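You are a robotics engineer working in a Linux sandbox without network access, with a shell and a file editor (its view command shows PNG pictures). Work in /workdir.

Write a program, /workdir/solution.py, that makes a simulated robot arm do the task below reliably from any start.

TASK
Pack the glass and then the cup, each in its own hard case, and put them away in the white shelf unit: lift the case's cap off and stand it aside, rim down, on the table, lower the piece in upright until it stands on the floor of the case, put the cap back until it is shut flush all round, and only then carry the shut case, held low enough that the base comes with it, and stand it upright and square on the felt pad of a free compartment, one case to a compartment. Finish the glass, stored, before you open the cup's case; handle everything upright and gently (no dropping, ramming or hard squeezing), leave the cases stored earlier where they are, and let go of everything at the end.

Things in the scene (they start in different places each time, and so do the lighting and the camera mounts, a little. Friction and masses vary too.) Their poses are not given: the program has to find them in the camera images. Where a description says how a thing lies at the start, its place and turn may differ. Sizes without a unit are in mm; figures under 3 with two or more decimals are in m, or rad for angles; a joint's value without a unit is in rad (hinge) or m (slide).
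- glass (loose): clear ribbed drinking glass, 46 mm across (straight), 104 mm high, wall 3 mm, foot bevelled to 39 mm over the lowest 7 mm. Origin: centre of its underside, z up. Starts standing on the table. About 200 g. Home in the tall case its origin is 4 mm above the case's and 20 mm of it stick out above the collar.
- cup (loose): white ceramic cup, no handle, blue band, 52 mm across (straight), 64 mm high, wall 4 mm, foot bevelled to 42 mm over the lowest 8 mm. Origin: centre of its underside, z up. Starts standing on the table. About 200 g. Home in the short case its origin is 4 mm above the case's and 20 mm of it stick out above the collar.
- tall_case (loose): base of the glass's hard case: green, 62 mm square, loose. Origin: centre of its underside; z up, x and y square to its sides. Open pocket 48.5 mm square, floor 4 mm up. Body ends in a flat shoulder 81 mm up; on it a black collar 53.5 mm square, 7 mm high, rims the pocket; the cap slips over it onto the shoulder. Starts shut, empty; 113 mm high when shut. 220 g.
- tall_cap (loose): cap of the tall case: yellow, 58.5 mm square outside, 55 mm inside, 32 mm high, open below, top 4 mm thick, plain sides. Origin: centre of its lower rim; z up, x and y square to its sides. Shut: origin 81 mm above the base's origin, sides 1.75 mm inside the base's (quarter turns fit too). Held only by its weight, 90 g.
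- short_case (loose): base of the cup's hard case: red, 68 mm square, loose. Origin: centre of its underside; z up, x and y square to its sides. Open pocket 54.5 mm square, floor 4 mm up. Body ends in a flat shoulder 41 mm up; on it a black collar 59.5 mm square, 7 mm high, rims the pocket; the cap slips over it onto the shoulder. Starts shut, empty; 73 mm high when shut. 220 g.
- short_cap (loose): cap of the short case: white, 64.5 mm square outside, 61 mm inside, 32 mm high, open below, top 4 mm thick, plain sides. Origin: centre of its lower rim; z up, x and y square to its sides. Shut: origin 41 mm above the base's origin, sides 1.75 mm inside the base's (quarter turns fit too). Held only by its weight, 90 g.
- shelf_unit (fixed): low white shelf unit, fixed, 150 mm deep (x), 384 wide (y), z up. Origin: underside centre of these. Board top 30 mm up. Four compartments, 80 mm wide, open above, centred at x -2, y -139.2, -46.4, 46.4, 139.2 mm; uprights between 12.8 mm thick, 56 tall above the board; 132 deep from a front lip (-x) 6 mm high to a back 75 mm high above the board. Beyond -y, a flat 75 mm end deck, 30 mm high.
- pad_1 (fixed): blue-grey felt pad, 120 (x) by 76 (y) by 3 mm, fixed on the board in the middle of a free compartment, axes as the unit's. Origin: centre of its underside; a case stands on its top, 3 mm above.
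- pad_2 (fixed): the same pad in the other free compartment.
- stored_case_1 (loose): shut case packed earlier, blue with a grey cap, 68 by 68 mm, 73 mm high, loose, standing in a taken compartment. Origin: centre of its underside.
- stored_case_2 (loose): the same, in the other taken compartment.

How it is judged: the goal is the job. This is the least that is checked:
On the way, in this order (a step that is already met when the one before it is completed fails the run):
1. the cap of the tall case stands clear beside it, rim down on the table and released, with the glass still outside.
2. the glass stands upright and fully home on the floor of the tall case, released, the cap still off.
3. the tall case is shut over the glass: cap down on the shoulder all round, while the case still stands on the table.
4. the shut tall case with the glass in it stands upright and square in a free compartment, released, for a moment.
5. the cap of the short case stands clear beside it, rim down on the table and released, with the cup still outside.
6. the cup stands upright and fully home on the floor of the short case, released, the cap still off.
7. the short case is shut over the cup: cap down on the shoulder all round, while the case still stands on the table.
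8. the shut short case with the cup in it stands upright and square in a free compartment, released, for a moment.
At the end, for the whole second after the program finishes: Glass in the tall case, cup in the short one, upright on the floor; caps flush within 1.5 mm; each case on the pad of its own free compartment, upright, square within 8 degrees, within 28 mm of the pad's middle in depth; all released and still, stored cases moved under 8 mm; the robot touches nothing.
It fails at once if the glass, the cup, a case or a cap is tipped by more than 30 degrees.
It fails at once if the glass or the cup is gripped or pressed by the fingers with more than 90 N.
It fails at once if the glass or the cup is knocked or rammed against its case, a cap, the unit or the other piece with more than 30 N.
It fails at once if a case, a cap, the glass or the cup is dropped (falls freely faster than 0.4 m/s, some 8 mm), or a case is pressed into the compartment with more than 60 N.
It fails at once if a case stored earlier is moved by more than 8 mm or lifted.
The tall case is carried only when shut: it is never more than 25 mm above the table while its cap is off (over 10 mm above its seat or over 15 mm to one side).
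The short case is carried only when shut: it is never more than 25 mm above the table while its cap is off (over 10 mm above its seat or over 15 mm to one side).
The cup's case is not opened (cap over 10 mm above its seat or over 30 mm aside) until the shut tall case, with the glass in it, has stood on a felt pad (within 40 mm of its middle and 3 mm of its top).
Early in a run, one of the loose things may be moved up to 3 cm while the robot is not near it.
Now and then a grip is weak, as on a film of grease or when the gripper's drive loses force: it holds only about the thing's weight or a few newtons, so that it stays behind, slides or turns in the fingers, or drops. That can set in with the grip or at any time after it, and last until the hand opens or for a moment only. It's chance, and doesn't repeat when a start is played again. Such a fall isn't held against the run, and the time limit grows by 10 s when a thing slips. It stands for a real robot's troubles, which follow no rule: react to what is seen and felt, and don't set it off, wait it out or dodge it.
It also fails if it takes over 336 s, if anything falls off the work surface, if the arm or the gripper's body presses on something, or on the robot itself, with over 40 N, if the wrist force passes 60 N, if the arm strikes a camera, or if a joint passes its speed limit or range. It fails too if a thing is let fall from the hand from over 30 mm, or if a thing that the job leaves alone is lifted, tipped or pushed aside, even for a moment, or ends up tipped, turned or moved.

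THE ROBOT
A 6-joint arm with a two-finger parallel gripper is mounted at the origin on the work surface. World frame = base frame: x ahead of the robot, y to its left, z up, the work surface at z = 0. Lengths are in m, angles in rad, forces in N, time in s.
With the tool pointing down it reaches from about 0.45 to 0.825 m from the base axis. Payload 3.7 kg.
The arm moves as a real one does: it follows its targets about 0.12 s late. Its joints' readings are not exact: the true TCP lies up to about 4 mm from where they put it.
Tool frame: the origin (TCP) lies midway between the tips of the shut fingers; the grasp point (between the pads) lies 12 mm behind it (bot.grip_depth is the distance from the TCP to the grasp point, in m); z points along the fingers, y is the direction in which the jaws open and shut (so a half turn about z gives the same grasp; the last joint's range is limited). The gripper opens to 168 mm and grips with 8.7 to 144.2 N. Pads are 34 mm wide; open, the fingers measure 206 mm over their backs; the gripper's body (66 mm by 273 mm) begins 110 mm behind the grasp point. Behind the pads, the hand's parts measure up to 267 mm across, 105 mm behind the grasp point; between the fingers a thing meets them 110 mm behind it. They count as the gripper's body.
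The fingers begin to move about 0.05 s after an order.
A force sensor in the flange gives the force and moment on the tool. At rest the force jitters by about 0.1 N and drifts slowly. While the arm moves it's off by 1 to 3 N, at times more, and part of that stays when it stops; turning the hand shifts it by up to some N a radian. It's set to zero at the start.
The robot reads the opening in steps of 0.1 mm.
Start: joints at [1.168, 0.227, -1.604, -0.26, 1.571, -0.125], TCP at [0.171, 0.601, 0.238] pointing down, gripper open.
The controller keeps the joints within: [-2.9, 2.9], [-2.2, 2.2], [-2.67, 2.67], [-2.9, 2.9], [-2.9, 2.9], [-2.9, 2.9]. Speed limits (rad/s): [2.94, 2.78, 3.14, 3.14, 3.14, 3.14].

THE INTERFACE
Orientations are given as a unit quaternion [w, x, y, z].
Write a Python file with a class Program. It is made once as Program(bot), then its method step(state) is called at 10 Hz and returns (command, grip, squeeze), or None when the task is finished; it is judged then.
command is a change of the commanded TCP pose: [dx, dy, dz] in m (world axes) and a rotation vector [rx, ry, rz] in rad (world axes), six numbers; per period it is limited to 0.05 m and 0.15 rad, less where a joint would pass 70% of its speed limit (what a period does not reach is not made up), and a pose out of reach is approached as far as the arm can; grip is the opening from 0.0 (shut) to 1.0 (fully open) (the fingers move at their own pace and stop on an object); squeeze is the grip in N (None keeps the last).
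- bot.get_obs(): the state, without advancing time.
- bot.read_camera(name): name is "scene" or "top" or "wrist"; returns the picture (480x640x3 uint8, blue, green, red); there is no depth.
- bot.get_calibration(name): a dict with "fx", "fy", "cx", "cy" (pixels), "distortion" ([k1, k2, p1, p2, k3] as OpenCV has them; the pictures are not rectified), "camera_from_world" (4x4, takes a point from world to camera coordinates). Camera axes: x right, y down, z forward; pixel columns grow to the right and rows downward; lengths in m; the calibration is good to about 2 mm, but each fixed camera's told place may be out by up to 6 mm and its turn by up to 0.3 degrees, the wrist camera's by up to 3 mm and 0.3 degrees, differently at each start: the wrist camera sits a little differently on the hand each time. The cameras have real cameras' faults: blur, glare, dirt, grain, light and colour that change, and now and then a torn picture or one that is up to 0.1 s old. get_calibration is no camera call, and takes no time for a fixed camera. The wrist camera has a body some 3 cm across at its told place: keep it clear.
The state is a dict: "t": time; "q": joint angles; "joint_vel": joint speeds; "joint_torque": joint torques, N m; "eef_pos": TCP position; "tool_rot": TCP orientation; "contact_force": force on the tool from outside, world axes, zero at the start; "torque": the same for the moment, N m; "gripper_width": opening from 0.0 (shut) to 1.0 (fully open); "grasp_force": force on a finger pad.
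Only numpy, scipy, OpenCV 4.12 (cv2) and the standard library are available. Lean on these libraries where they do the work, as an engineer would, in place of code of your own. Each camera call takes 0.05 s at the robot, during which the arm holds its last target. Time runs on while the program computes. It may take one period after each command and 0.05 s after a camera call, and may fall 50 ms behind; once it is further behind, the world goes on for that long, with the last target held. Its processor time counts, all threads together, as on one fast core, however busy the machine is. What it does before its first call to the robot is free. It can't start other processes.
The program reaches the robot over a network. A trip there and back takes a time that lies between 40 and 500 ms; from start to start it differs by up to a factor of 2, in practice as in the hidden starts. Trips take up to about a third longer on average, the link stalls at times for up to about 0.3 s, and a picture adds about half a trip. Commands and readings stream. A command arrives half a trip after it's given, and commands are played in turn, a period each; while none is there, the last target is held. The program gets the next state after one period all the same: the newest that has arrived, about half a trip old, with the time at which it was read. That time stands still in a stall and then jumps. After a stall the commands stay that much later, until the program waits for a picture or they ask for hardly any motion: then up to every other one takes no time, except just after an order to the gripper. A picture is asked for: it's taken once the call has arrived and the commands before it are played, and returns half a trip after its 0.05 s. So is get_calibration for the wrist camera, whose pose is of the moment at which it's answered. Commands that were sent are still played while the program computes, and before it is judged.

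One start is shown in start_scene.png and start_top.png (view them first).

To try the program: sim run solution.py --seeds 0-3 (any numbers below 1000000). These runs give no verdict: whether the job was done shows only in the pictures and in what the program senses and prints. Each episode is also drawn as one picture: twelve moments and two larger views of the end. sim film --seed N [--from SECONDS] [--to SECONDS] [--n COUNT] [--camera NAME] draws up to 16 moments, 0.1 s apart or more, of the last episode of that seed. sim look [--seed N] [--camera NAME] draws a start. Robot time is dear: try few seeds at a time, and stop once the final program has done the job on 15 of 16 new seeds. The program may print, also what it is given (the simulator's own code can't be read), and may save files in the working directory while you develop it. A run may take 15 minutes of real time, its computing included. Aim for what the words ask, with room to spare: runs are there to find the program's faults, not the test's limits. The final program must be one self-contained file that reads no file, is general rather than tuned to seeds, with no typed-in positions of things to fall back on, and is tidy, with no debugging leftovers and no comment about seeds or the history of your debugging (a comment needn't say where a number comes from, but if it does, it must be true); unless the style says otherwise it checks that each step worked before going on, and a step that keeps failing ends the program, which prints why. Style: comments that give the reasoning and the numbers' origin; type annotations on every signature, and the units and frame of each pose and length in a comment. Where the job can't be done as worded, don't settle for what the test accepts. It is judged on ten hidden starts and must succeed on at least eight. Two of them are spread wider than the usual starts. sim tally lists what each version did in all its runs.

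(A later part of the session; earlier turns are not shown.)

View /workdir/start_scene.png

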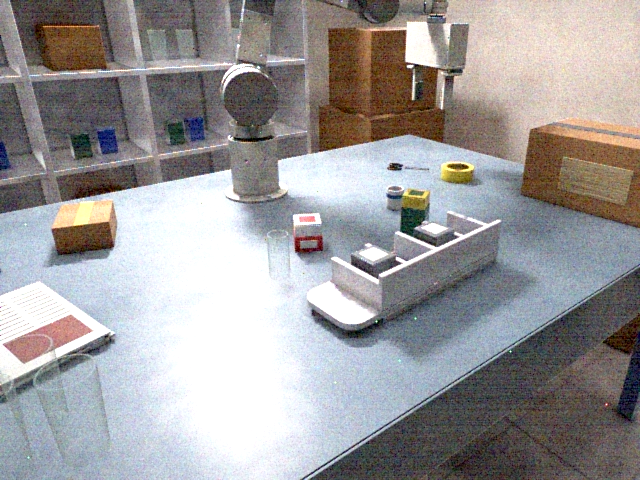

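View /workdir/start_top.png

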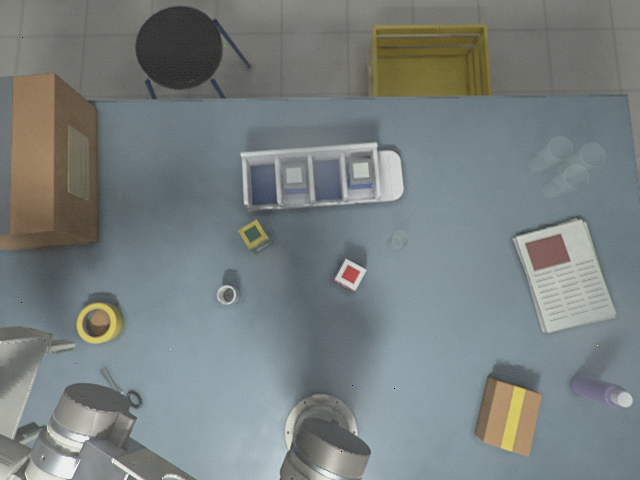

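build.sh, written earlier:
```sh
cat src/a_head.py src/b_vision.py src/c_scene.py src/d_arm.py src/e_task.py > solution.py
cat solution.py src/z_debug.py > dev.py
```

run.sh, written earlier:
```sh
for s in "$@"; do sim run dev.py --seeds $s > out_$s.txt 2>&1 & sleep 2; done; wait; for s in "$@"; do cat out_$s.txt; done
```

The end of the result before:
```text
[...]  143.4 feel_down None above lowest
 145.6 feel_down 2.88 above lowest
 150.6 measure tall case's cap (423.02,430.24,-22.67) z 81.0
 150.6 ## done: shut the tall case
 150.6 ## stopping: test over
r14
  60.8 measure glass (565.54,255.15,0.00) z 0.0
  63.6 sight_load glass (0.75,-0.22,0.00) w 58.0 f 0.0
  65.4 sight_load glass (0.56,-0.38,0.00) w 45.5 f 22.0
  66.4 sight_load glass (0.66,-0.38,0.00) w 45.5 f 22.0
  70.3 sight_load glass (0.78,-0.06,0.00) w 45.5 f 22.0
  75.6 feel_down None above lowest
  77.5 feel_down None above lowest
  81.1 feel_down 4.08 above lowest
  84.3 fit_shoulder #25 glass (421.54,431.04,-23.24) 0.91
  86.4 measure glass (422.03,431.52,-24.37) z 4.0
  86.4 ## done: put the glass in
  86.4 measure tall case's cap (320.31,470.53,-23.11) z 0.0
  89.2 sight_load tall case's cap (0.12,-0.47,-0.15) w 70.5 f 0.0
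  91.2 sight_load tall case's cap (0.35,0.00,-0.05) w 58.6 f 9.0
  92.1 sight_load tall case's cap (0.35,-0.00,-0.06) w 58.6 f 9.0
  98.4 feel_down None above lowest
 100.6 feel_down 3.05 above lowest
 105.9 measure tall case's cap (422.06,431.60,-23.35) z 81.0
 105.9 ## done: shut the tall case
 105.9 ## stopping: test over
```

```bash
cd /workdir && cat build.sh run.sh && wc -l src/*.py && cat src/a_head.py src/d_arm.py
```

```bash
cd /workdir && head -c 29000 src/e_task.py
```

```bash
cd /workdir && tail -c +29001 src/e_task.py; cat src/z_debug.py
```

```text
cat src/a_head.py src/b_vision.py src/c_scene.py src/d_arm.py src/e_task.py > solution.py
cat solution.py src/z_debug.py > dev.py
for s in "$@"; do sim run dev.py --seeds $s > out_$s.txt 2>&1 & sleep 2; done; wait; for s in "$@"; do cat out_$s.txt; done
  123 src/a_head.py
  305 src/b_vision.py
  316 src/c_scene.py
  238 src/d_arm.py
  577 src/e_task.py
   61 src/z_debug.py
 1620 total
"""Pack the glass and the cup in their cases and put the cases away in the shelf unit.

The top camera finds everything to about a centimetre. The wrist camera, calibrated at the start
against the tall case's cap, measures each thing again just before it is handled and checks each
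step afterwards. Things are set down by feel, and carried close to the table where there is room,
so that one that slips has no height to fall from.

Units and frames, unless a comment says otherwise: m, rad, N, s; world frame (x ahead, y left,
z up, table at z = 0). A "yaw" is a turn about world z. The hand always points straight down, so
its pose is [x, y, z, yaw]: the TCP, and the direction of tool x. The jaws close across that
direction, and the wrist camera sits 92 mm along it.
"""
from __future__ import annotations

from dataclasses import dataclass, replace
from functools import partial
from itertools import product
from typing import Any, Callable, Generator, Optional, Sequence, TypeVar

import cv2
import numpy as np
from scipy import ndimage, optimize, sparse, spatial
from scipy.sparse import csgraph
from scipy.spatial.transform import Rotation

cv2.setNumThreads(1)  # all threads' time is charged, so more of them gain nothing

Array = np.ndarray
Result = TypeVar("Result")
Order = tuple[Array, float, Optional[float]]  # what Program.step returns
Steps = Generator[Order, None, Result]  # a routine that gives one order per control period

MM = 1e-3
QUARTER = np.pi / 2
BLUE, GREEN, RED = range(3)


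@dataclass(frozen=True)
class Kit:
    """A piece and its case. Sizes in m, from the task's description except `label`."""

    piece: str
    case: str
    diameter: float
    wall: float
    height: float  # of the piece
    body: float  # side of the case's base
    shoulder: float  # height at which the cap's rim rests
    collar: float  # outer side of the collar
    cap: float  # outer side of the cap
    label: float  # side of the coloured square on the cap, measured in wrist pictures
    colour: int  # the colour channel of the base and of that label
    dark: int  # the channel in which the label is darkest against the cap


GLASS = Kit("glass", "tall", *np.array([46, 3, 104, 62, 81, 53.5, 58.5, 35.4]) * MM, GREEN, RED)
CUP = Kit("cup", "short", *np.array([52, 4, 64, 68, 41, 59.5, 64.5, 39]) * MM, RED, GREEN)
CAP_HEIGHT, COLLAR_HEIGHT, CASE_FLOOR = 32 * MM, 7 * MM, 4 * MM

# The shelf unit in its own frame (m), from the description.
BAY_X = -2 * MM
BAY_YS = np.array([-139.2, -46.4, 46.4, 139.2]) * MM
UPRIGHT_YS = np.arange(-2, 3) * 92.8 * MM
UPRIGHT_WIDTH = 12.8 * MM
SHELF_HALF = np.array([75, 192]) * MM
DECK_LENGTH = 75 * MM
PAD_HALF = np.array([60, 38]) * MM
DECK_TOP, PAD_TOP, LIP_TOP, UPRIGHT_TOP, BACK_TOP = np.array([30, 33, 36, 86, 105]) * MM
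STORED_TOP = PAD_TOP + 73 * MM

# The hand, from the description (m): a finger is (206 - 168) / 2 thick, and the wide parts begin
# 105 mm behind the grasp point, which is 11.5 mm behind the TCP.
FULL_OPENING = 168 * MM
FINGER_THICKNESS, FINGER_WIDTH = 19 * MM, 34 * MM
BODY_HALF, BODY_ABOVE_TCP = np.array([33, 137]) * MM, 116 * MM


class Setback(Exception):
    """A step did not work; it may work when tried again."""


class Slipped(Setback):
    """The grip has gone weak, or the load has moved in it."""


class Dropped(Setback):
    """The load has left the fingers."""


class Failure(Exception):
    """The job cannot go on."""


def turn(yaw: float) -> Array:
    """The 2x2 matrix that turns by `yaw` (rad)."""
    return np.array([[np.cos(yaw), -np.sin(yaw)], [np.sin(yaw), np.cos(yaw)]])


def wrap(angle: float, period: float = 2 * np.pi) -> float:
    """`angle` (rad) brought within half a `period` of zero."""
    return (angle + period / 2) % period - period / 2


@dataclass(frozen=True)
class Spot:
    """Where a thing stands: its centre `xy` (m, world) and its `yaw` (rad)."""

    xy: Array
    yaw: float = 0.0

    def at(self, x: float, y: float) -> Array:
        """World xy (m) of the point (x, y) (m) of this thing's frame."""
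        return self.xy + turn(self.yaw) @ (x, y)

    def local(self, xy: Array) -> Array:
        """World points (..., 2) (m) in this thing's frame."""
        return (xy - self.xy) @ turn(self.yaw)

    def distance(self, other: Spot) -> float:
        """Between the centres, m."""
        return float(np.linalg.norm(self.xy - other.xy))


# ---------------------------------------------------------------------------------------------
# The arm and its cameras.
# ---------------------------------------------------------------------------------------------

PERIOD = 0.1


@dataclass(frozen=True)
class Pace:
    """Limits for a move. While it speeds up, the arm strays sideways by about 2 mm per m/s^2."""

    speed: float  # m/s
    acceleration: float  # m/s^2
    turn_rate: float = 0.6  # rad/s


TRAVEL = Pace(0.45, 1.0, 1.4)  # empty, above everything; just under the limits per period
CARRY = Pace(0.18, 0.5, 0.8)  # slow enough that a glass that slips out lands without toppling
CLOSE = Pace(0.07, 0.2)  # within millimetres of things
FINE = Pace(0.015, 0.05)  # within a fit, with under 1 mm to spare

# N. Held lightly, a thing slides at about 15 N, which keeps any knock well under the 30 N allowed.
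# The firm grip is for a full case (5 N), and keeps a piece from swinging when its foot is touched.
LIGHT_GRIP, FIRM_GRIP = 9.0, 22.0


class Arm:
    """Moves the hand, pointing down, and works the gripper."""

    def __init__(self, bot: Any) -> None:
        self.state: dict[str, Any] = bot.get_obs()
        self.fresh = True  # the state is newer than the one before; not so in a stall
        self.z_error = 0.0  # m by which the readings put the TCP too high
        hand = self.hand(self.state)
        self.goal = np.append(hand[:3, 3], np.arctan2(hand[1, 0], hand[0, 0]))  # [x, y, z, yaw]
        self.opening = FULL_OPENING  # m, as ordered
        self.squeeze = LIGHT_GRIP  # N
        self.held_width: Optional[float] = None  # m, while a load is watched

    def observe(self, state: dict[str, Any]) -> None:
        """Takes in the newest readings."""
        self.fresh = state["t"] > self.state["t"]
        self.state = state

    def hand(self, state: dict[str, Any]) -> Array:
        """The tool's pose in `state` (4x4, tool to world, m)."""
        pose = np.eye(4)
        pose[:3, :3] = Rotation.from_quat(state["tool_rot"], scalar_first=True).as_matrix()
        pose[:3, 3] = np.array(state["eef_pos"]) - (0, 0, self.z_error)
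        return pose

    @property
    def spot(self) -> Spot:
        """Where the TCP is ordered to be, seen from above."""
        return Spot(self.goal[:2].copy(), float(self.goal[3]))

    @property
    def actual(self) -> Spot:
        """Where the TCP is read to be, seen from above."""
        return Spot(self.hand(self.state)[:2, 3], float(self.goal[3]))

    @property
    def width(self) -> float:
        """The measured opening, m."""
        return float(self.state["gripper_width"]) * FULL_OPENING

    @property
    def push(self) -> float:
        """The upward force on the tool, N; it has an offset, so only changes mean anything."""
        return float(self.state["contact_force"][2])

    @property
    def weak(self) -> bool:
        """Whether the fingers press with clearly less force than ordered."""
        return bool(self.state["grasp_force"] < 0.85 * self.squeeze)

    def send(self, command: Array) -> Steps[None]:
        """One period. The jaws are ordered at least 2.5 mm narrower than a load, so they close
        in on its place when it is gone."""
        yield command, self.opening / FULL_OPENING, self.squeeze
        if self.held_width is not None and self.width < self.held_width - 2 * MM:
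            self.held_width = None
            raise Dropped("it slid out of the fingers")

    def tick(self, change: Sequence[float] = (0, 0, 0, 0)) -> Steps[None]:
        """One period in which the goal changes by [dx, dy, dz (m), dyaw (rad)]."""
        self.goal = self.goal + change
        yield from self.send(np.array([*change[:3], 0, 0, change[3]], dtype=float))

    def follow(self, path: Callable[[float], Array], length: float, pace: Pace,
               stop: Callable[[], bool] = lambda: False) -> Steps[bool]:
        """Runs smoothly through the poses path(0) to path(1), `length` m, unless `stop` comes
        true on the way; returns whether it got to the end."""
        twist = abs(path(1.0)[3] - self.goal[3])
        cruise = max(length / pace.speed, np.sqrt(length / pace.acceleration), twist / pace.turn_rate)
        if cruise < 1e-3:
            return True
        ramp = max(1.5 * length / cruise / pace.acceleration, 0.5 * twist / cruise)  # s
        shares = np.convolve(np.ones(int(np.ceil(cruise / PERIOD))),
                             np.hanning(int(np.ceil(ramp / PERIOD)) + 2)[1:-1])
        for share in np.cumsum(shares) / shares.sum():
            yield from self.tick(path(share) - self.goal)
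            if stop():
                return False
        return True

    def move(self, pose: Sequence[float], pace: Pace,
             stop: Callable[[], bool] = lambda: False) -> Steps[bool]:
        """Goes straight to `pose` [x, y, z (m), yaw (rad)]."""
        start, change = self.goal.copy(), np.array(pose) - self.goal
        return (yield from self.follow(lambda share: start + share * change,
                                       float(np.linalg.norm(change[:3])), pace, stop))

    def move_z(self, z: float, pace: Pace, stop: Callable[[], bool] = lambda: False) -> Steps[bool]:
        """Goes straight up or down to TCP height `z` (m)."""
        return (yield from self.move([*self.goal[:2], z, self.goal[3]], pace, stop))

    def swing(self, pose: Sequence[float]) -> Steps[None]:
        """Travels to `pose` in an arc about the base: a straight line may pass too near it."""
        start, end = (np.array([np.hypot(*p[:2]), bearing(p[:2]), *p[2:]]) for p in (self.goal, pose))

        def path(share: float) -> Array:
            reach, angle, z, yaw = start + share * (end - start)
            return np.array([reach * np.cos(angle), reach * np.sin(angle), z, yaw])

        length = np.linalg.norm((end - start)[:3] * (1, max(start[0], end[0]), 1))
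        yield from self.follow(path, float(length), TRAVEL)

    def settle(self, tolerance: float = 2 * MM) -> Steps[None]:
        """Waits, clear of contact, until the hand rests within `tolerance` (m) of its goal.

        Friction in the joints holds it up to 1.5 mm off for about a second. An error that lasts
        longer is made up, since the orders are only changes of pose.
        """
        wanted = Rotation.from_euler("xz", [np.pi, self.goal[3]])
        stuck, before = 0, np.full(6, np.inf)
        for _ in range(100):
            yield from self.tick()
            if not self.fresh:
                continue
            hand = self.hand(self.state)
            twist = (wanted * Rotation.from_matrix(hand[:3, :3]).inv()).as_rotvec()
            error = np.append(self.goal[:3] - hand[:3, 3], twist)
            scaled = error * (1, 1, 1, 0.1, 0.1, 0.1)  # a turn counts as the shift 0.1 m away
            still, before = np.linalg.norm(scaled - before) < 0.15 * MM, scaled
            if still and np.linalg.norm(scaled) < tolerance:
                return
            stuck = stuck + 1 if still else 0
            if stuck == 15:
                yield from self.send(np.clip(error, -10 * MM, 10 * MM))
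                stuck = 0
        raise Failure(f"the arm cannot reach {np.round(self.goal, 3)}")

    def tare(self) -> Steps[float]:
        """The present offset of `push` (N)."""
        samples = [self.push]
        for _ in range(2):
            yield from self.tick()
            samples.append(self.push)
        return float(np.mean(samples))

    def feel_down(self, lowest: float, speed: float) -> Steps[Optional[float]]:
        """Creeps down at `speed` (m/s) to first contact and returns the TCP's height (m) there,
        or None if it gets to `lowest` (m) without any."""
        offset = yield from self.tare()
        while self.push - offset < 2.0:  # N; creeping, the reading wanders by about 0.5 N
            if self.goal[2] <= lowest:
                return None
            # No steps are queued up blind while the link stalls.
            yield from self.tick((0, 0, -speed * PERIOD * self.fresh, 0))
        height = float(self.hand(self.state)[2, 3])
        yield from self.tick((0, 0, 0.5 * (height - self.goal[2]), 0))  # ease off the overshoot
        return height

    def set_jaws(self, opening: float) -> Steps[None]:
        """Orders an opening (m) and waits until the fingers have reached it or have stopped."""
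        self.opening, start, still = opening, self.width, 0
        for _ in range(30):
            before = self.width
            yield from self.tick()
            if self.fresh:
                moved = abs(self.width - start) > MM
                still = still + 1 if moved and abs(self.width - before) < 0.15 * MM else 0
            if still >= 2 or abs(self.width - opening) < 0.5 * MM:
                return


class Cameras:
    """Takes pictures, and knows where the wrist camera sits on the hand."""

    def __init__(self, bot: Any, arm: Arm) -> None:
        self.bot, self.arm = bot, arm
        self.lenses = {name: bot.get_calibration(name) for name in ("top", "wrist")}
        self.poses = {name: np.linalg.inv(lens["camera_from_world"])
                      for name, lens in self.lenses.items()}
        # The wrist camera's pose in the tool frame (4x4, m).
        self.mount = np.linalg.inv(arm.hand(bot.get_obs())) @ self.poses["wrist"]

    def take(self, name: str, frames: int = 3) -> Shot:
        """A picture from `frames` exposures. Each pixel's extremes are left out of the mean,
        which removes a torn frame."""
        images, hands = [], []
        for _ in range(frames):
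            images.append(self.bot.read_camera(name))
            hands.append(self.arm.hand(self.bot.get_obs()))
        image = np.sum(images, axis=0, dtype=np.float32)
        if frames >= 3:
            image = (image - np.max(images, axis=0) - np.min(images, axis=0)) / (frames - 2)
        lens = self.lenses[name]
        matrix = np.array([[lens["fx"], 0, lens["cx"]], [0, lens["fy"], lens["cy"]], [0, 0, 1]])
        pose = np.mean(hands, axis=0) @ self.mount if name == "wrist" else self.poses[name]
        return Shot(image, matrix, np.array(lens["distortion"]), pose)

    def calibrate(self, sightings: Sequence[tuple[Shot, Array]], z: float) -> float:
        """Corrects the mount so that all `sightings` (picture, world xy in m) of one point at
        height `z` (m) agree; returns the worst disagreement left (m)."""
        poses = np.array([shot.pose for shot, _ in sightings])
        rays = np.array([np.linalg.solve(shot.pose, [*xy, z, 1])[:3] for shot, xy in sightings])

        def correction(values: Array) -> Array:
            change = np.eye(4)
            change[:3, :3], change[:3, 3] = Rotation.from_rotvec(values[3:]).as_matrix(), values[:3]
            return change

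        def scatter(values: Array) -> Array:
            moved = poses @ correction(values)
            directions = np.einsum("nij,nj->ni", moved[:, :3, :3], rays)
            hits = moved[:, :2, 3] + directions[:, :2] * (z - moved[:, 2:3, 3]) / directions[:, 2:]
            return hits - hits.mean(axis=0)

        # Weighed by the 0.2 mm scatter of a sighting, and by the mount's stated 3 mm and 0.3 deg.
        spread = np.repeat([3 * MM, np.radians(0.3)], 3)
        values = optimize.least_squares(
            lambda v: np.append(scatter(v) / (0.2 * MM), v / spread), np.zeros(6), x_scale=spread).x
        self.mount = self.mount @ correction(values)
        return float(np.linalg.norm(scatter(values), axis=1).max())
```

```text
# ---------------------------------------------------------------------------------------------
# The job.
# ---------------------------------------------------------------------------------------------

VIEW_HEIGHT = 0.17  # m, of the TCP; the highest thing is the stored tall case, at 146 mm
NEAREST_VIEW = 0.33  # m from the base axis; up there the elbow allows less than at the table
TRIES = 6  # per step
TOP_FRAMES = 14  # so many are averaged to lift the glass out of the top camera's grain
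RIM_SCORE = 0.55  # true rims score about 1 in wrist pictures, anything else under 0.4


class Program:
    """Each step of the job first looks, and acts only if its result is not yet to be seen. The
    same look thus checks the step and, after a slip, finds out where to start again."""

    def __init__(self, bot: Any) -> None:
        self.arm = Arm(bot)
        self.cameras = Cameras(bot, self.arm)
        self.home = self.arm.goal.copy()  # here the arm is out of the top camera's way
        self.overview: Optional[Shot] = None  # the top camera's picture, while nothing has moved
        self.last_view: Optional[Shot] = None  # the wrist camera's, likewise
        self.scene: Scene
        self.job = self.run()

    def step(self, state: dict[str, Any]) -> Optional[Order]:
        """The next order, or None once the job is done or cannot go on."""
        self.arm.observe(state)
        try:
            return next(self.job, None)
        except Failure as failure:
            self.say(f"stopping: {failure}")
            return None

    def say(self, message: str) -> None:
        """Prints a line with the time."""
        print(f"{self.arm.state['t']:6.1f} s  {message}")

    def run(self) -> Steps[None]:
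        """The whole job."""
        self.overview = self.cameras.take("top", TOP_FRAMES)
        self.scene = Scene(self.overview)
        self.arm.opening = 80 * MM
        yield from self.persist("calibrate the hand", self.calibrate)
        bays = self.allot_bays()
        yield from self.persist("measure the shelf unit", self.measure_shelf)
        # The top camera can mistake the glass, and nothing is carried until its place is certain.
        yield from self.persist("find the glass", partial(self.look, self.scene.sets[GLASS][0]))
        for kit, bay in zip((GLASS, CUP), bays):
            piece, base, cap = self.scene.sets[kit]
            yield from self.persist(f"open the {kit.case} case", partial(self.open_case, base, cap))
            yield from self.persist(f"put the {kit.piece} in", partial(self.fill_case, base, piece))
            yield from self.persist(f"shut the {kit.case} case", partial(self.shut_case, base, cap))
            yield from self.persist(f"store the {kit.case} case",
                                    partial(self.store_case, base, piece, cap, bay))
        self.say("both cases are packed and stored")

    def persist(self, task: str, attempt: Callable[[], Steps[bool]]) -> Steps[None]:
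        """Repeats `attempt` until it reports its result as seen."""
        reason = "its result was never to be seen"
        for _ in range(TRIES + 1):
            try:
                if (yield from attempt()):
                    self.say(f"done: {task}")
                    return
            except Setback as setback:
                reason = str(setback)
                self.say(f"setback in '{task}': {reason}")
        raise Failure(f"could not {task}: {reason}")

    # ----- The steps -----

    def calibrate(self) -> Steps[bool]:
        """Finds the error of the height readings by touch, and the wrist camera's true place
        by looking at the tall cap from opposite sides, heights and slants."""
        arm, cap = self.arm, self.scene.sets[GLASS][2]
        top, side = cap.z + cap.face, bearing(cap.spot.xy)
        yield from self.look(cap, side + QUARTER)
        arm.opening = 10 * MM
        yield from arm.swing([*cap.spot.xy, VIEW_HEIGHT, arm.goal[3]])
        yield from arm.move_z(top + 5 * MM, CARRY)  # the readings may be 4 mm off
        yield from arm.settle(0.3 * MM)
        # Bare fingers build up as much as 50 N per mm, and the arm takes 0.3 s to stop.
        touch = yield from arm.feel_down(top - 6 * MM, 1.8 * MM)
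        yield from arm.move_z(VIEW_HEIGHT, TRAVEL)
        arm.opening = 80 * MM
        if touch is None:
            raise Setback("the fingers did not meet the tall cap")
        arm.z_error += touch - top
        arm.goal[2] -= touch - top
        self.last_view = None

        sightings = []
        for twist, straight_down, z in ((1, False, VIEW_HEIGHT), (1, True, VIEW_HEIGHT),
                                        (1, True, 0.26), (-1, True, 0.26),
                                        (-1, True, VIEW_HEIGHT), (-1, False, VIEW_HEIGHT)):
            shot = yield from self.view(cap.spot.xy, side + twist * QUARTER, straight_down, z)
            found = self.locate(shot, cap, cap.z, 20 * MM)
            if found is None:
                raise Setback("the tall cap went out of sight")
            sightings.append((shot, found.spot.xy))
        scatter = self.cameras.calibrate(sightings, top)
        self.last_view = None
        if scatter > 0.8 * MM:
            raise Setback(f"the views disagree by {scatter / MM:.1f} mm")
        return True

    def open_case(self, base: Thing, cap: Thing) -> Steps[bool]:
        """Stands the cap on the table beside its base."""
        yield from self.measure(cap, [0.0, base.kit.shoulder])
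        if cap.z < 4 * MM and cap.spot.distance(base.spot) > 85 * MM:  # they are 65 mm wide
            return base.seen or (yield from self.look(base))
        yield from self.set_aside((yield from self.pick(cap)), base)
        return False

    def fill_case(self, base: Thing, piece: Thing) -> Steps[bool]:
        """Stands the piece on the floor of its case."""
        if not base.seen:
            yield from self.look(base)
        yield from self.measure(piece, [0.0, CASE_FLOOR, base.kit.shoulder + COLLAR_HEIGHT])
        if piece.stacked(base):
            if piece.z <= CASE_FLOOR:
                piece.z = CASE_FLOOR
                return True
            yield from self.set_aside((yield from self.pick(piece)), base)
            raise Setback(f"the {piece.name} stood too high in its case")
        load = yield from self.pick(piece, also_at=(base.spot.xy, CASE_FLOOR))
        yaw, _ = self.scene.best_yaw(piece, [(base.spot.xy, CASE_FLOOR)],
                                     grasp_yaws(base.spot.xy, None), self.arm.goal[3])
        if not (yield from self.deliver(load, self.mate(load, base, yaw, CASE_FLOOR), base)):
            raise Setback(f"the {piece.name} caught on its case")
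        return False

    def shut_case(self, base: Thing, cap: Thing) -> Steps[bool]:
        """Puts the cap back, down on the shoulder."""
        shoulder = base.kit.shoulder
        yield from self.measure(cap, [0.0, shoulder])
        if cap.z > shoulder - 15 * MM:
            if cap.z == shoulder and cap.stacked(base):
                return True
            yield from self.set_aside((yield from self.pick(cap)), base)
            raise Setback("the cap was not down on the shoulder")
        if not base.seen:
            yield from self.look(base)
        load = yield from self.pick(cap, also_at=(base.spot.xy, shoulder))
        yaw, _ = self.scene.best_yaw(cap, [(base.spot.xy, shoulder)],
                                     grasp_yaws(base.spot.xy, base.spot.yaw), self.arm.goal[3])
        if not (yield from self.deliver(load, self.mate(load, base, yaw, shoulder), base)):
            raise Setback("the cap would not go over the collar")
        return False

    def store_case(self, base: Thing, piece: Thing, cap: Thing, bay: int) -> Steps[bool]:
        """Stands the shut case on the pad of compartment number `bay`."""
        shoulder = base.kit.shoulder
        yield from self.measure(cap, [shoulder, PAD_TOP + shoulder, 0.0])
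        if cap.z != shoulder and not self.scene.over_shelf(cap.spot.xy):
            self.say("the case's fall has jolted its cap off")
            yield from self.persist("shut the case again", partial(self.shut_case, base, cap))
        base.spot, base.z = cap.spot, cap.z - shoulder
        piece.spot, piece.z = cap.spot, base.z + CASE_FLOOR
        middle = self.scene.bay(bay)
        depth, side = middle.local(cap.spot.xy)
        askew = abs(wrap(cap.spot.yaw - middle.yaw, QUARTER))
        if (abs(base.z - PAD_TOP) < 3.5 * MM and abs(depth) < 20 * MM and abs(side) < 8 * MM
                and askew < np.radians(5)):
            return True
        load = yield from self.pick(base, riders=[piece, cap])
        if not (yield from self.deliver(load, self.shelve(load, middle), base)):
            raise Setback("the case did not come down on its pad")
        return False

    def allot_bays(self) -> list[int]:
        """The free compartments for the tall and the short case. The tall one goes farther from
        the cup and its case, since it then reaches up to where the gripper's body passes."""
        piece, base, _ = self.scene.sets[CUP]
        return sorted(self.scene.bays, key=lambda bay: -min(
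            self.scene.bay(bay).distance(thing.spot) for thing in (piece, base)))

    def measure_shelf(self) -> Steps[bool]:
        """Corrects the shelf unit's place by its pads, which also shows that they are free. Its
        yaw stays the top camera's, which saw its whole length."""
        scene, shifts = self.scene, []
        for middle in sorted(map(scene.bay, scene.bays), key=self.arm.spot.distance):
            pad = find_pad((yield from self.view(middle.xy, self.easy_yaw(middle.xy), True)), middle)
            if pad.score < 0.5:  # a true match scores about 0.8
                raise Setback("a felt pad does not show where it should")
            shifts.append(pad.spot.xy - middle.xy)
        scene.shelf = Spot(scene.shelf.xy + np.mean(shifts, axis=0), scene.shelf.yaw)
        if np.linalg.norm(shifts[0] - shifts[1]) > 8 * MM:
            raise Setback("the two pads do not agree on the unit's place")
        return True

    # ----- Looking -----

    def easy_yaw(self, xy: Array) -> float:
        """A yaw (rad) for the hand at world `xy` (m) that leaves the last joint about as it is."""
        return bearing(xy) + float(np.clip(self.arm.goal[3] - bearing(self.arm.goal), -QUARTER, QUARTER))

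    def view(self, xy: Array, yaw: float, straight_down: bool, z: float = VIEW_HEIGHT) -> Steps[Shot]:
        """A wrist picture with the camera, or else the TCP, above world `xy` (m)."""
        ahead, aside = self.cameras.mount[:2, 3] * straight_down
        tcp = Spot(xy, yaw).at(-ahead, aside)  # tool y points to the right of tool x
        tcp *= np.clip(np.linalg.norm(tcp), NEAREST_VIEW, FARTHEST - 0.03) / np.linalg.norm(tcp)
        yield from self.arm.swing([*tcp, z, yaw])
        yield from self.arm.settle()
        self.last_view = self.cameras.take("wrist")
        return self.last_view

    def locate(self, shot: Shot, thing: Thing, z: float, within: float) -> Optional[Match]:
        """`thing` in a wrist picture, if it is `within` (m) of where it is believed to be and
        its underside is at about height `z` (m)."""
        grid = Grid(thing.spot, (within + 0.8 * thing.width,) * 2,
                    (0.5 if thing.part == "piece" else 1.0) * MM)
        allowed = np.linalg.norm(grid.offsets(), axis=2) < within
        face = z + thing.face
        if thing.part == "piece":
            for other, _, _ in self.scene.sets.values():  # a low cup looks like a high glass
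                if other is not thing:
                    allowed &= other.block().gap(grid.points()) > (
                        10 * MM if self.scene.sure_of(other) else 30 * MM)
            found = find_piece(shot, thing.kit, grid, face, allowed, expected=within < 15 * MM)
            return found if found.score > RIM_SCORE else None
        find, fit = (find_cap, fit_label) if thing.part == "cap" else (find_base, fit_shoulder)
        rough = find(shot, thing.kit, grid, face, allowed)
        exact = fit(shot, thing.kit, rough.spot, face)
        return Match(exact.spot, rough.score) if min(rough.score, exact.score) > 0.55 else None

    def sight(self, thing: Thing, yaw: float, heights: Sequence[float]) -> Steps[list[tuple[Shot, Spot]]]:
        """Finds `thing` and enters it as it first shows, at the nearest of the `heights` (m, of its
        underside) that fits. If its height is still in doubt, it is sighted a second time.

        The first view is from straight above, where its height hardly matters and no side shows,
        the second is with the TCP above it, and the others are for getting out of glare.
        """
        ruled_out: list[Spot] = []
        for _ in range(8):
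            side = bearing(thing.spot.xy)
            twist = np.clip(yaw - side, -MAX_TWIST, MAX_TWIST)
            others = [(wrap(twist + change, 4.0), False) for change in (1.33, -1.33)]
            sightings: list[tuple[Shot, Spot]] = []
            for twist, straight_down in [(twist, True), (twist, False), *others]:
                aim = thing.spot
                shot = self.last_view  # a base and the piece in it share one picture
                if not (straight_down and shot and np.linalg.norm(shot.pose[:2, 3] - aim.xy) < 8 * MM):
                    shot = yield from self.view(aim.xy, side + twist, straight_down)
                guesses = [(12 * MM, thing.z)] if sightings else product(
                    (45 * MM, 110 * MM), sorted(heights, key=lambda z: abs(z - thing.z)))
                found, z = next(((match, z) for within, z in guesses
                                 if (match := self.locate(shot, thing, z, within))), (None, 0.0))
                if found is None:
                    if sightings or (thing.part == "piece" and shot.glares(aim.xy)):
                        continue
                    break
                if not sightings:
                    self.scene.enter(thing, found.spot, z)
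                    if found.spot.distance(aim) > 15 * MM:
                        break  # too far off the middle to be exact: aim again
                sightings.append((shot, found.spot))
                on_table = thing.z == 0 and self.scene.stands_alone(thing)
                if len(sightings) == 2 or len(heights) == 1 or on_table:
                    thing.seen = True
                    return sightings
            self.last_view = None
            if sightings:
                raise Setback(f"the {thing.name} shows from one side only")
            if thing.spot is aim:
                ruled_out.append(aim)
                overview = yield from self.survey()
                self.scene.enter(thing, self.scene.spot_from_top(overview, thing, ruled_out), thing.z)
        raise Failure(f"the {thing.name} is nowhere to be found")

    def survey(self) -> Steps[Shot]:
        """An up-to-date picture of the top camera."""
        if self.overview is None:
            yield from self.arm.swing(self.home)
            yield from self.arm.settle()
            self.overview = self.cameras.take("top", TOP_FRAMES)
        return self.overview

    def look(self, thing: Thing, yaw: Optional[float] = None) -> Steps[bool]:
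        """Finds a thing whose height is known, with the hand at `yaw` (rad) if that is given."""
        yield from self.sight(thing, self.easy_yaw(thing.spot.xy) if yaw is None else yaw, [thing.z])
        return True

    def look_around(self, centre: Thing) -> Steps[None]:
        """Finds the things that stand near `centre` and whose places are not certain."""
        for piece, base, cap in self.scene.sets.values():
            for thing in (cap, piece, base):  # of a stack, the top shows
                if (not self.scene.sure_of(thing) and not thing.stacked(centre)
                        and thing.spot.distance(centre.spot) < 0.17):
                    yield from self.look(thing)

    def measure(self, thing: Thing, heights: Sequence[float]) -> Steps[None]:
        """Measures `thing`'s spot and height, unless that is done and nothing has touched it since.

        `heights` (m) are those at which its underside can properly be. The true one follows from
        two lines of sight, to about 1 mm for a label and 3 mm for a rim. One close to a proper
        height is taken to be that: a cap with an edge on the collar is 3.5 mm too high in the
        middle, and whatever stops a piece stops it far higher.
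        """
        if thing.measured:
            return
        yield from self.look_around(thing)
        square_to = None if thing.part == "piece" else thing.spot.yaw
        yaw, _ = self.scene.best_yaw(thing, [(thing.spot.xy, thing.z)],
                                     grasp_yaws(thing.spot.xy, square_to), self.arm.goal[3])
        sightings = yield from self.sight(thing, yaw, heights)
        if len(sightings) == 2:
            (first, spot), (second, other) = sightings
            face = thing.z + thing.face
            slant = first.slant(spot.xy, face)
            closing = slant - second.slant(other.xy, face)
            z = thing.z + float((other.xy - spot.xy) @ closing / (closing @ closing))
            proper = min(heights, key=lambda height: abs(height - z))
            z = proper if abs(proper - z) < (10 if thing.part == "piece" else 2.5) * MM else max(z, 0.0)
            thing.spot, thing.z = Spot(spot.xy + slant * (z - thing.z), spot.yaw), z
        thing.measured = True

    def sight_load(self, load: Load, frames: int, below: float = 0.0) -> Optional[Spot]:
        """Where the load's top shows in the hand's frame (m; x along tool x, z up), if it is near
        the middle and `below` (m) its place in the closed hand."""
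        shot, shown = self.cameras.take("wrist", frames), load.things[-1]
        tool = shot.pose @ np.linalg.inv(self.cameras.mount)
        hand = Spot(tool[:2, 3], np.arctan2(tool[1, 0], tool[0, 0]))
        z = tool[2, 3] + load.top - below
        if shown.part == "piece":
            middle = hand if load.mark is None else Spot(hand.at(*load.mark.xy), hand.yaw)
            grid = Grid(middle, (45 * MM,) * 2, 0.5 * MM)
            allowed = np.linalg.norm(grid.offsets(), axis=2) < 9 * MM
            found = find_piece(shot, shown.kit, grid, z, allowed, expected=True)
        else:  # the gripper's body may hide the label's far edge
            found = fit_label(shot, shown.kit, hand, z, sides=(0, 1, 3))
        if found.score < RIM_SCORE:
            return None
        return Spot(hand.local(found.spot.xy), wrap(found.spot.yaw - hand.yaw, QUARTER))

    def slide(self, load: Load) -> float:
        """How far (m) the load has slid down since it was gripped; infinite if it has turned or
        is out of sight. The camera looks at it aslant, so sliding down shows as a shift to it."""
        ahead, _, behind = self.cameras.mount[:3, 3]
        for frames in (1, 3):  # one frame may be torn, so an alarm is looked into
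            now = self.sight_load(load, frames)
            if load.mark is None or (now is None and load.thing.part == "piece"):
                return 0.0  # glare hides it; the jaws will still tell if it leaves them
            if now is None or abs(now.yaw - load.mark.yaw) > np.radians(1.5):
                slide = np.inf
            else:
                slide = (now.xy - load.mark.xy)[0] * (-behind - load.top) / ahead
            if abs(slide) < 2 * MM:
                break
        return float(slide)

    # ----- Handling -----

    def pick(self, thing: Thing, riders: Sequence[Thing] = (),
             also_at: Optional[tuple[Array, float]] = None) -> Steps[Load]:
        """Grips `thing`, if possible at a yaw that also suits the place `also_at` (xy, z; m)."""
        arm, xy = self.arm, thing.spot.xy
        yaws = grasp_yaws(xy, None if thing.part == "piece" else thing.spot.yaw)
        yaw, room = self.scene.best_yaw(thing, [(xy, thing.z)], yaws, arm.goal[3])
        if also_at is not None:
            both = self.scene.best_yaw(thing, [(xy, thing.z), also_at], yaws, arm.goal[3])
            yaw, room = both if both[1] > 8 * MM else (yaw, room)
        play = np.clip(JAW_PLAY + (room - JAW_PLAY) / 2, 2.5 * MM, JAW_PLAY)  # share a tight gap
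        if room + JAW_PLAY - play < 0:
            raise Failure(f"the fingers have no room beside the {thing.name}")

        arm.opening, arm.squeeze = thing.width + 2 * play, LIGHT_GRIP if thing.part == "cap" else FIRM_GRIP
        load = Load(thing, list(riders))
        z, above = thing.z + thing.grip, load.top + 12 * MM
        yield from arm.swing([*xy, VIEW_HEIGHT, yaw])
        yield from arm.move_z(z + above, CARRY if room < 8 * MM else TRAVEL)
        yield from arm.settle(min(2 * MM, play / 3))
        self.overview = self.last_view = None
        for moved in load.things:
            moved.measured = False
        # A finger that landed on it would pass 60 N before the arm could stop, so look first.
        below = self.sight_load(load, 1, above) or self.sight_load(load, 3, above)
        off = thing.part != "piece" if below is None else np.linalg.norm(below.xy) > 4 * MM
        offset = arm.push
        if off or not (yield from arm.move_z(z, CLOSE, lambda: arm.push - offset > 8)):
            yield from self.retreat()
            raise Setback(f"the {thing.name} is not where it was, or something is in the way")
        yield from arm.settle(0.6 * MM)
        # Ordered only a little narrower than a base: should it slide out, the jaws then cannot
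        # catch its cap, which is 3.5 mm narrower.
        yield from arm.set_jaws(thing.width - (2.8 if riders else 5.0) * MM)
        load.mark = self.sight_load(load, 3)
        yield from arm.tick()
        if abs(arm.width - thing.width) > 2.2 * MM or arm.weak:
            fault = f"{arm.width / MM:.1f} mm wide, {arm.state['grasp_force']:.1f} N"
            yield from self.release(load, thing.z)
            raise Setback(f"the grip on the {thing.name} is not sound ({fault})")
        arm.held_width = arm.width
        load.ahead = float(arm.actual.local(xy)[0])
        if thing.part == "cap" and load.mark is not None:  # a second opinion, about as good
            load.ahead = (load.ahead + float(load.mark.xy[0])) / 2
        return load

    def deliver(self, load: Load, placing: Steps[Optional[float]], near: Thing) -> Steps[bool]:
        """Runs `placing`, which ends with the load standing and gives its underside's height (m),
        and lets go. If that gives None, the load is stood on the table by `near` instead."""
        try:
            z = yield from placing
            placed = z is not None
            if not placed:
                z = yield from self.park(load, near)
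        except Slipped as slip:  # it is over its own place or over bare table: straight down
            z = load.thing.z if self.arm.spot.distance(load.thing.spot) < MM else 0.0
            try:
                yield from self.lower(load, z)
            except Dropped:
                pass  # which leaves the same to be done
            yield from self.release(load, z)
            raise Setback(f"the {load.thing.name} slipped: {slip}") from None
        except Dropped as drop:
            yield from self.release(load, 0.0)
            for thing in self.scene.things:  # it may have knocked what is near
                if thing.spot.distance(self.arm.spot) < 0.1 and thing.kit is load.thing.kit:
                    thing.doubt()
            raise Setback(f"the {load.thing.name} was lost: {drop}") from None
        yield from self.release(load, z)
        return placed

    def set_aside(self, load: Load, near: Thing) -> Steps[None]:
        """Stands the load on the table by `near`, and lets go."""
        yield from self.deliver(load, self.park(load, near), near)

    def check_grip(self, load: Load) -> None:
        """Raises Slipped unless the load is held as it was gripped."""
        if self.arm.weak:
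            raise Slipped("the grip has lost its force")
        if abs(self.slide(load)) > 2 * MM:
            raise Slipped("it has moved in the fingers")

    def carry(self, load: Load, end: Spot) -> Steps[None]:
        """Takes the load to above `end` (the hand's xy and yaw), and stays at carrying height.

        The grip is checked wherever the load can be put straight down. Above other things
        there is nothing better to do about a weak grip than to go on.
        """
        arm, thing = self.arm, load.thing
        legs = self.scene.route(load, arm.goal[:2], end.xy)
        if arm.goal[2] < thing.z + thing.grip + MM and arm.spot.distance(thing.spot) < MM:
            # Slowly until a cap is off its collar, or straying would drag the base along.
            yield from arm.move_z(arm.goal[2] + 8 * MM, FINE if thing.z > 0 else CLOSE)
            self.check_grip(load)
        corners = [arm.goal[:2]] + [corner for _, leg in legs for corner in leg]
        length = np.linalg.norm(np.diff(corners, axis=0), axis=1).sum()
        twist = (end.yaw - arm.goal[3]) / max(length, 1e-9)  # rad per m
        for level, leg in legs:
            low = level <= load.low_level + MM
            yield from arm.move_z(level + thing.grip, CARRY)
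            for corner in leg:
                yaw = arm.goal[3] + twist * np.linalg.norm(corner - arm.goal[:2])
                if not (yield from arm.move([*corner, arm.goal[2], yaw], CARRY,
                                            lambda: low and arm.weak)):
                    raise Slipped("the grip has lost its force")
            if low:
                self.check_grip(load)
        yield from arm.move([*end.xy, arm.goal[2], end.yaw], CARRY)

    def lower(self, load: Load, z: float, pace: Pace = CLOSE) -> Steps[float]:
        """Lowers the load until it stands on something expected at height `z` (m); returns by
        how much (m) its underside stopped above that."""
        arm = self.arm
        if load.thing.part == "piece":
            arm.squeeze = LIGHT_GRIP
        level = z + load.thing.grip
        while arm.goal[2] > level + 3 * MM:
            offset = arm.push
            if (yield from arm.move_z(level + 2.5 * MM, pace, lambda: arm.push - offset > 6)):
                break
            # Moving, the reading can be some N off: back away, and feel whether it was contact.
            met = arm.hand(arm.state)[2, 3]
            yield from arm.move_z(met + 3 * MM, CLOSE)
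            yield from arm.settle()
            touch = yield from arm.feel_down(met - 8 * MM, 4 * MM)
            if touch is not None:
                return self.shortfall(load, touch - level)
        for _ in range(3):  # the arm is still catching up
            yield from arm.tick()
        touch = yield from arm.feel_down(level - 3 * MM, 3 * MM)
        # No contact is felt through a weak grip; the look that follows decides then.
        return 0.0 if touch is None else self.shortfall(load, touch - level)

    def shortfall(self, load: Load, early: float) -> float:
        """How high (m) the load has stopped if the hand stopped `early` (m): less by its slide."""
        if early < 2 * MM:
            return early
        slide = self.slide(load)
        return early - slide if np.isfinite(slide) else (0.0 if early < 20 * MM else early)

    def park(self, load: Load, near: Thing) -> Steps[float]:
        """Brings the load down on bare table by `near`; returns its underside's height (m)."""
        yaw = self.arm.goal[3]
        yield from self.carry(load, Spot(self.scene.free_spot(load, near.spot.xy, yaw), yaw))
        if self.arm.goal[2] > load.low_level + load.thing.grip + MM:
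            yield from self.arm.move_z(load.low_level + load.thing.grip, CARRY)
        yield from self.lower(load, 0.0)
        return 0.0

    def mate(self, load: Load, base: Thing, yaw: float, home: float) -> Steps[Optional[float]]:
        """Lowers a piece into `base`'s collar or a cap over it, the hand at `yaw` (rad), until its
        underside is at height `home` (m); gives that height if it gets there.

        The fit leaves 0.75 mm a side for a cap and 1.25 for a piece. A cap that is further off
        lands on the collar, and a piece catches where its bevel ends, 7 or 8 mm lower. Then the
        places around are tried; after a fresh grip, starting with another one.
        """
        arm, thing = self.arm, load.thing
        step, catch = (1.2 * MM, 7.5 * MM) if thing.part == "piece" else (0.9 * MM, 0.0)
        aim = Spot(Spot(base.spot.xy, yaw).at(-load.ahead, 0), yaw)
        yield from self.carry(load, aim)
        base.doubt()
        mouth = base.kit.shoulder + COLLAR_HEIGHT + thing.grip  # the TCP's height there
        hover = mouth + 2.5 * MM
        for x, y in np.roll([(0, 0), (1, 0), (-1, 0), (0, 1), (0, -1)], -thing.misfits, axis=0):
            yield from arm.move([*aim.at(step * x, step * y), hover, yaw], CLOSE)
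            yield from arm.settle(0.3 * MM)
```

```text
       touch = None
            if hover > mouth - catch + 3 * MM:
                touch = yield from arm.feel_down(mouth - catch + 2 * MM, 6 * MM)
            if touch is None:
                touch = yield from arm.feel_down(mouth - catch - 2.5 * MM, 2.5 * MM)
            if touch is None:
                if (yield from self.lower(load, home, Pace(0.05, 0.1))) < 2.5 * MM:
                    return home
                break
            if self.shortfall(load, touch - home - thing.grip) < 2 * MM:  # it had slid, and is home
                return home
            hover = touch + 2.5 * MM
            yield from arm.move_z(hover, FINE)
        thing.misfits += 1
        yield from arm.move_z(mouth + 22 * MM, CLOSE)
        return None

    def shelve(self, load: Load, bay: Spot) -> Steps[Optional[float]]:
        """Lowers a case onto the pad in the middle of `bay`; gives PAD_TOP if it stands on it.

        The jaws lie along the compartment, which has room for them only that way. The case
        comes in low through the open front if nothing stands there, and else over the top.
        """
        arm, scene = self.arm, self.scene
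        end = bay.at(-6 * MM, 0)  # a little forward, for the finger next to the back
        yaws = grasp_yaws(end, bay.yaw + QUARTER, np.pi)
        yaw = float(yaws[np.argmin(np.abs(yaws - arm.goal[3]))])
        porch = bay.at(-SHELF_HALF[0] - load.radius - 24 * MM, 0)
        lane = scene.levels(load, np.linspace(porch, bay.at(-SHELF_HALF[0], 0), 8),
                            scene.loose_blocks(load.things))
        if lane.max() <= load.low_level + MM and np.linalg.norm(porch) > NEAREST - 0.02:
            yield from self.carry(load, Spot(porch, yaw))
            yield from arm.move_z(load.low_level + load.thing.grip, CARRY)
            yield from arm.settle()
            yield from arm.move([*end, arm.goal[2], yaw], Pace(0.1, 0.2))
        else:
            yield from self.carry(load, Spot(end, yaw))
        yield from arm.settle()
        if (yield from self.lower(load, PAD_TOP)) < 3.5 * MM:
            return PAD_TOP
        yield from arm.move_z(STORED_TOP + 22 * MM + load.thing.grip, CLOSE)
        return None

    def release(self, load: Load, z: float) -> Steps[None]:
        """Opens the jaws and draws back; the load's underside is taken to be at `z` (m)."""
        arm, rise = self.arm, z - load.thing.z
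        for thing in load.things:
            thing.spot, thing.z = arm.spot, thing.z + rise
            thing.doubt()
        arm.held_width = None
        yield from arm.set_jaws(load.thing.width + 9 * MM)
        yield from arm.move_z(min(arm.goal[2] + load.top + 4 * MM, max(VIEW_HEIGHT, arm.goal[2])), CLOSE)
        yield from self.retreat()

    def retreat(self) -> Steps[None]:
        """Goes straight up, clear of everything, and opens the jaws out of the camera's way."""
        yield from self.arm.move_z(max(VIEW_HEIGHT, self.arm.goal[2]), TRAVEL)
        self.arm.opening = 80 * MM


# ---- development wrapper ----
import os, pickle, time as _time
np.set_printoptions(precision=2, suppress=True, linewidth=170)
_P = Program
_n = 0
while True:
    try:
        os.mkdir(f'd/r{_n}'); break
    except FileExistsError: _n += 1
_D = f'd/r{_n}'; _L = open(_D + '/log.txt', 'w', buffering=1); _S = open(_D + '/state.txt', 'w', buffering=1)
_cur = [None]; _cnt = [0]
def L(*a): print(f"{_cur[0].arm.state['t']:6.1f}" if _cur[0] else '', *a, file=_L)
def sp(s): return None if s is None else f'({s.xy[0]*1e3:.2f},{s.xy[1]*1e3:.2f},{np.degrees(s.yaw):.2f})'
_take = Cameras.take
def take(self, name, frames=3):
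    s = _take(self, name, frames); _cnt[0] += 1
    with open(f'{_D}/{_cnt[0]}.pkl', 'wb') as f: pickle.dump((s.image.astype('u1'), s.matrix, s.distortion, s.pose), f)
    return s
Cameras.take = take
def wrapf(owner, name, fmt):
    f = getattr(owner, name) if owner else globals()[name]
    def g(*a, **k):
        r = f(*a, **k); L(name, fmt(a, r)); return r
    setattr(owner, name, g) if owner else globals().__setitem__(name, g)
def wrapg(owner, name, fmt):
    f = getattr(owner, name)
    def g(*a, **k):
        r = yield from f(*a, **k); L(name, fmt(a, r)); return r
    setattr(owner, name, g)
for nme in ('find_piece', 'find_cap', 'find_base', 'fit_label', 'fit_shoulder', 'find_pad', 'find_shelf'):
    wrapf(None, nme, lambda a, r: f'#{_cnt[0]} {getattr(a[1],"piece","")} {sp(r.spot)} {r.score:.2f}')
wrapf(Cameras, 'calibrate', lambda a, r: f'{r*1e3:.2f} zerr {a[0].arm.z_error*1e3:.2f} {a[0].mount[:3,3]*1e3}')
wrapf(_P, 'sight_load', lambda a, r: f'{a[1].thing.name} {sp(r)} w {a[0].arm.width*1e3:.1f} f {a[0].arm.state["grasp_force"]:.1f}')
wrapf(_P, 'slide', lambda a, r: f'{r*1e3:.2f}')
wrapf(Scene, 'best_yaw', lambda a, r: f'{a[1].name} {np.degrees(r[0]):.0f} room {r[1]*1e3:.0f}')
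wrapf(Scene, 'route', lambda a, r: f'{a[2]*1e3} ' + str([(round(l*1e3), [list(map(int, c*1e3)) for c in cs]) for l, cs in r]))
wrapg(Arm, 'feel_down', lambda a, r: f'{None if r is None else round((r-a[1])*1e3,2)} above lowest')
wrapg(_P, 'lower', lambda a, r: f'{r*1e3:.2f}')
_sight = _P.sight
def sight(self, thing, yaw, heights):
    r = yield from _sight(self, thing, yaw, heights)
    if len(r) == 2:
        (f, a), (s, b) = r; face = thing.z + thing.face; c = f.slant(a.xy, face) - s.slant(b.xy, face)
        L('rawz', thing.name, round(1e3 * float((b.xy - a.xy) @ c / (c @ c)), 2))
    return r
_P.sight = sight
_meas = _P.measure
def measure(self, thing, heights):
    yield from _meas(self, thing, heights); L('measure', thing.name, sp(thing.spot), f'z {thing.z*1e3:.1f}')
_P.measure = measure
class Program(_P):
    def __init__(self, bot):
        super().__init__(bot); _cur[0] = self; print('dir', _D)
    def say(self, m):
        L('##', m)
        if not m.startswith('done'): super().say(m)
    def step(self, st):
        print(st['t'], *np.round(self.arm.goal*1e3, 2), *np.round(st['eef_pos']*1e3, 2), *np.round(st['contact_force'], 2), round(st['grasp_force'], 2), round(st['gripper_width']*168, 2), file=_S)
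        return super().step(st)
```

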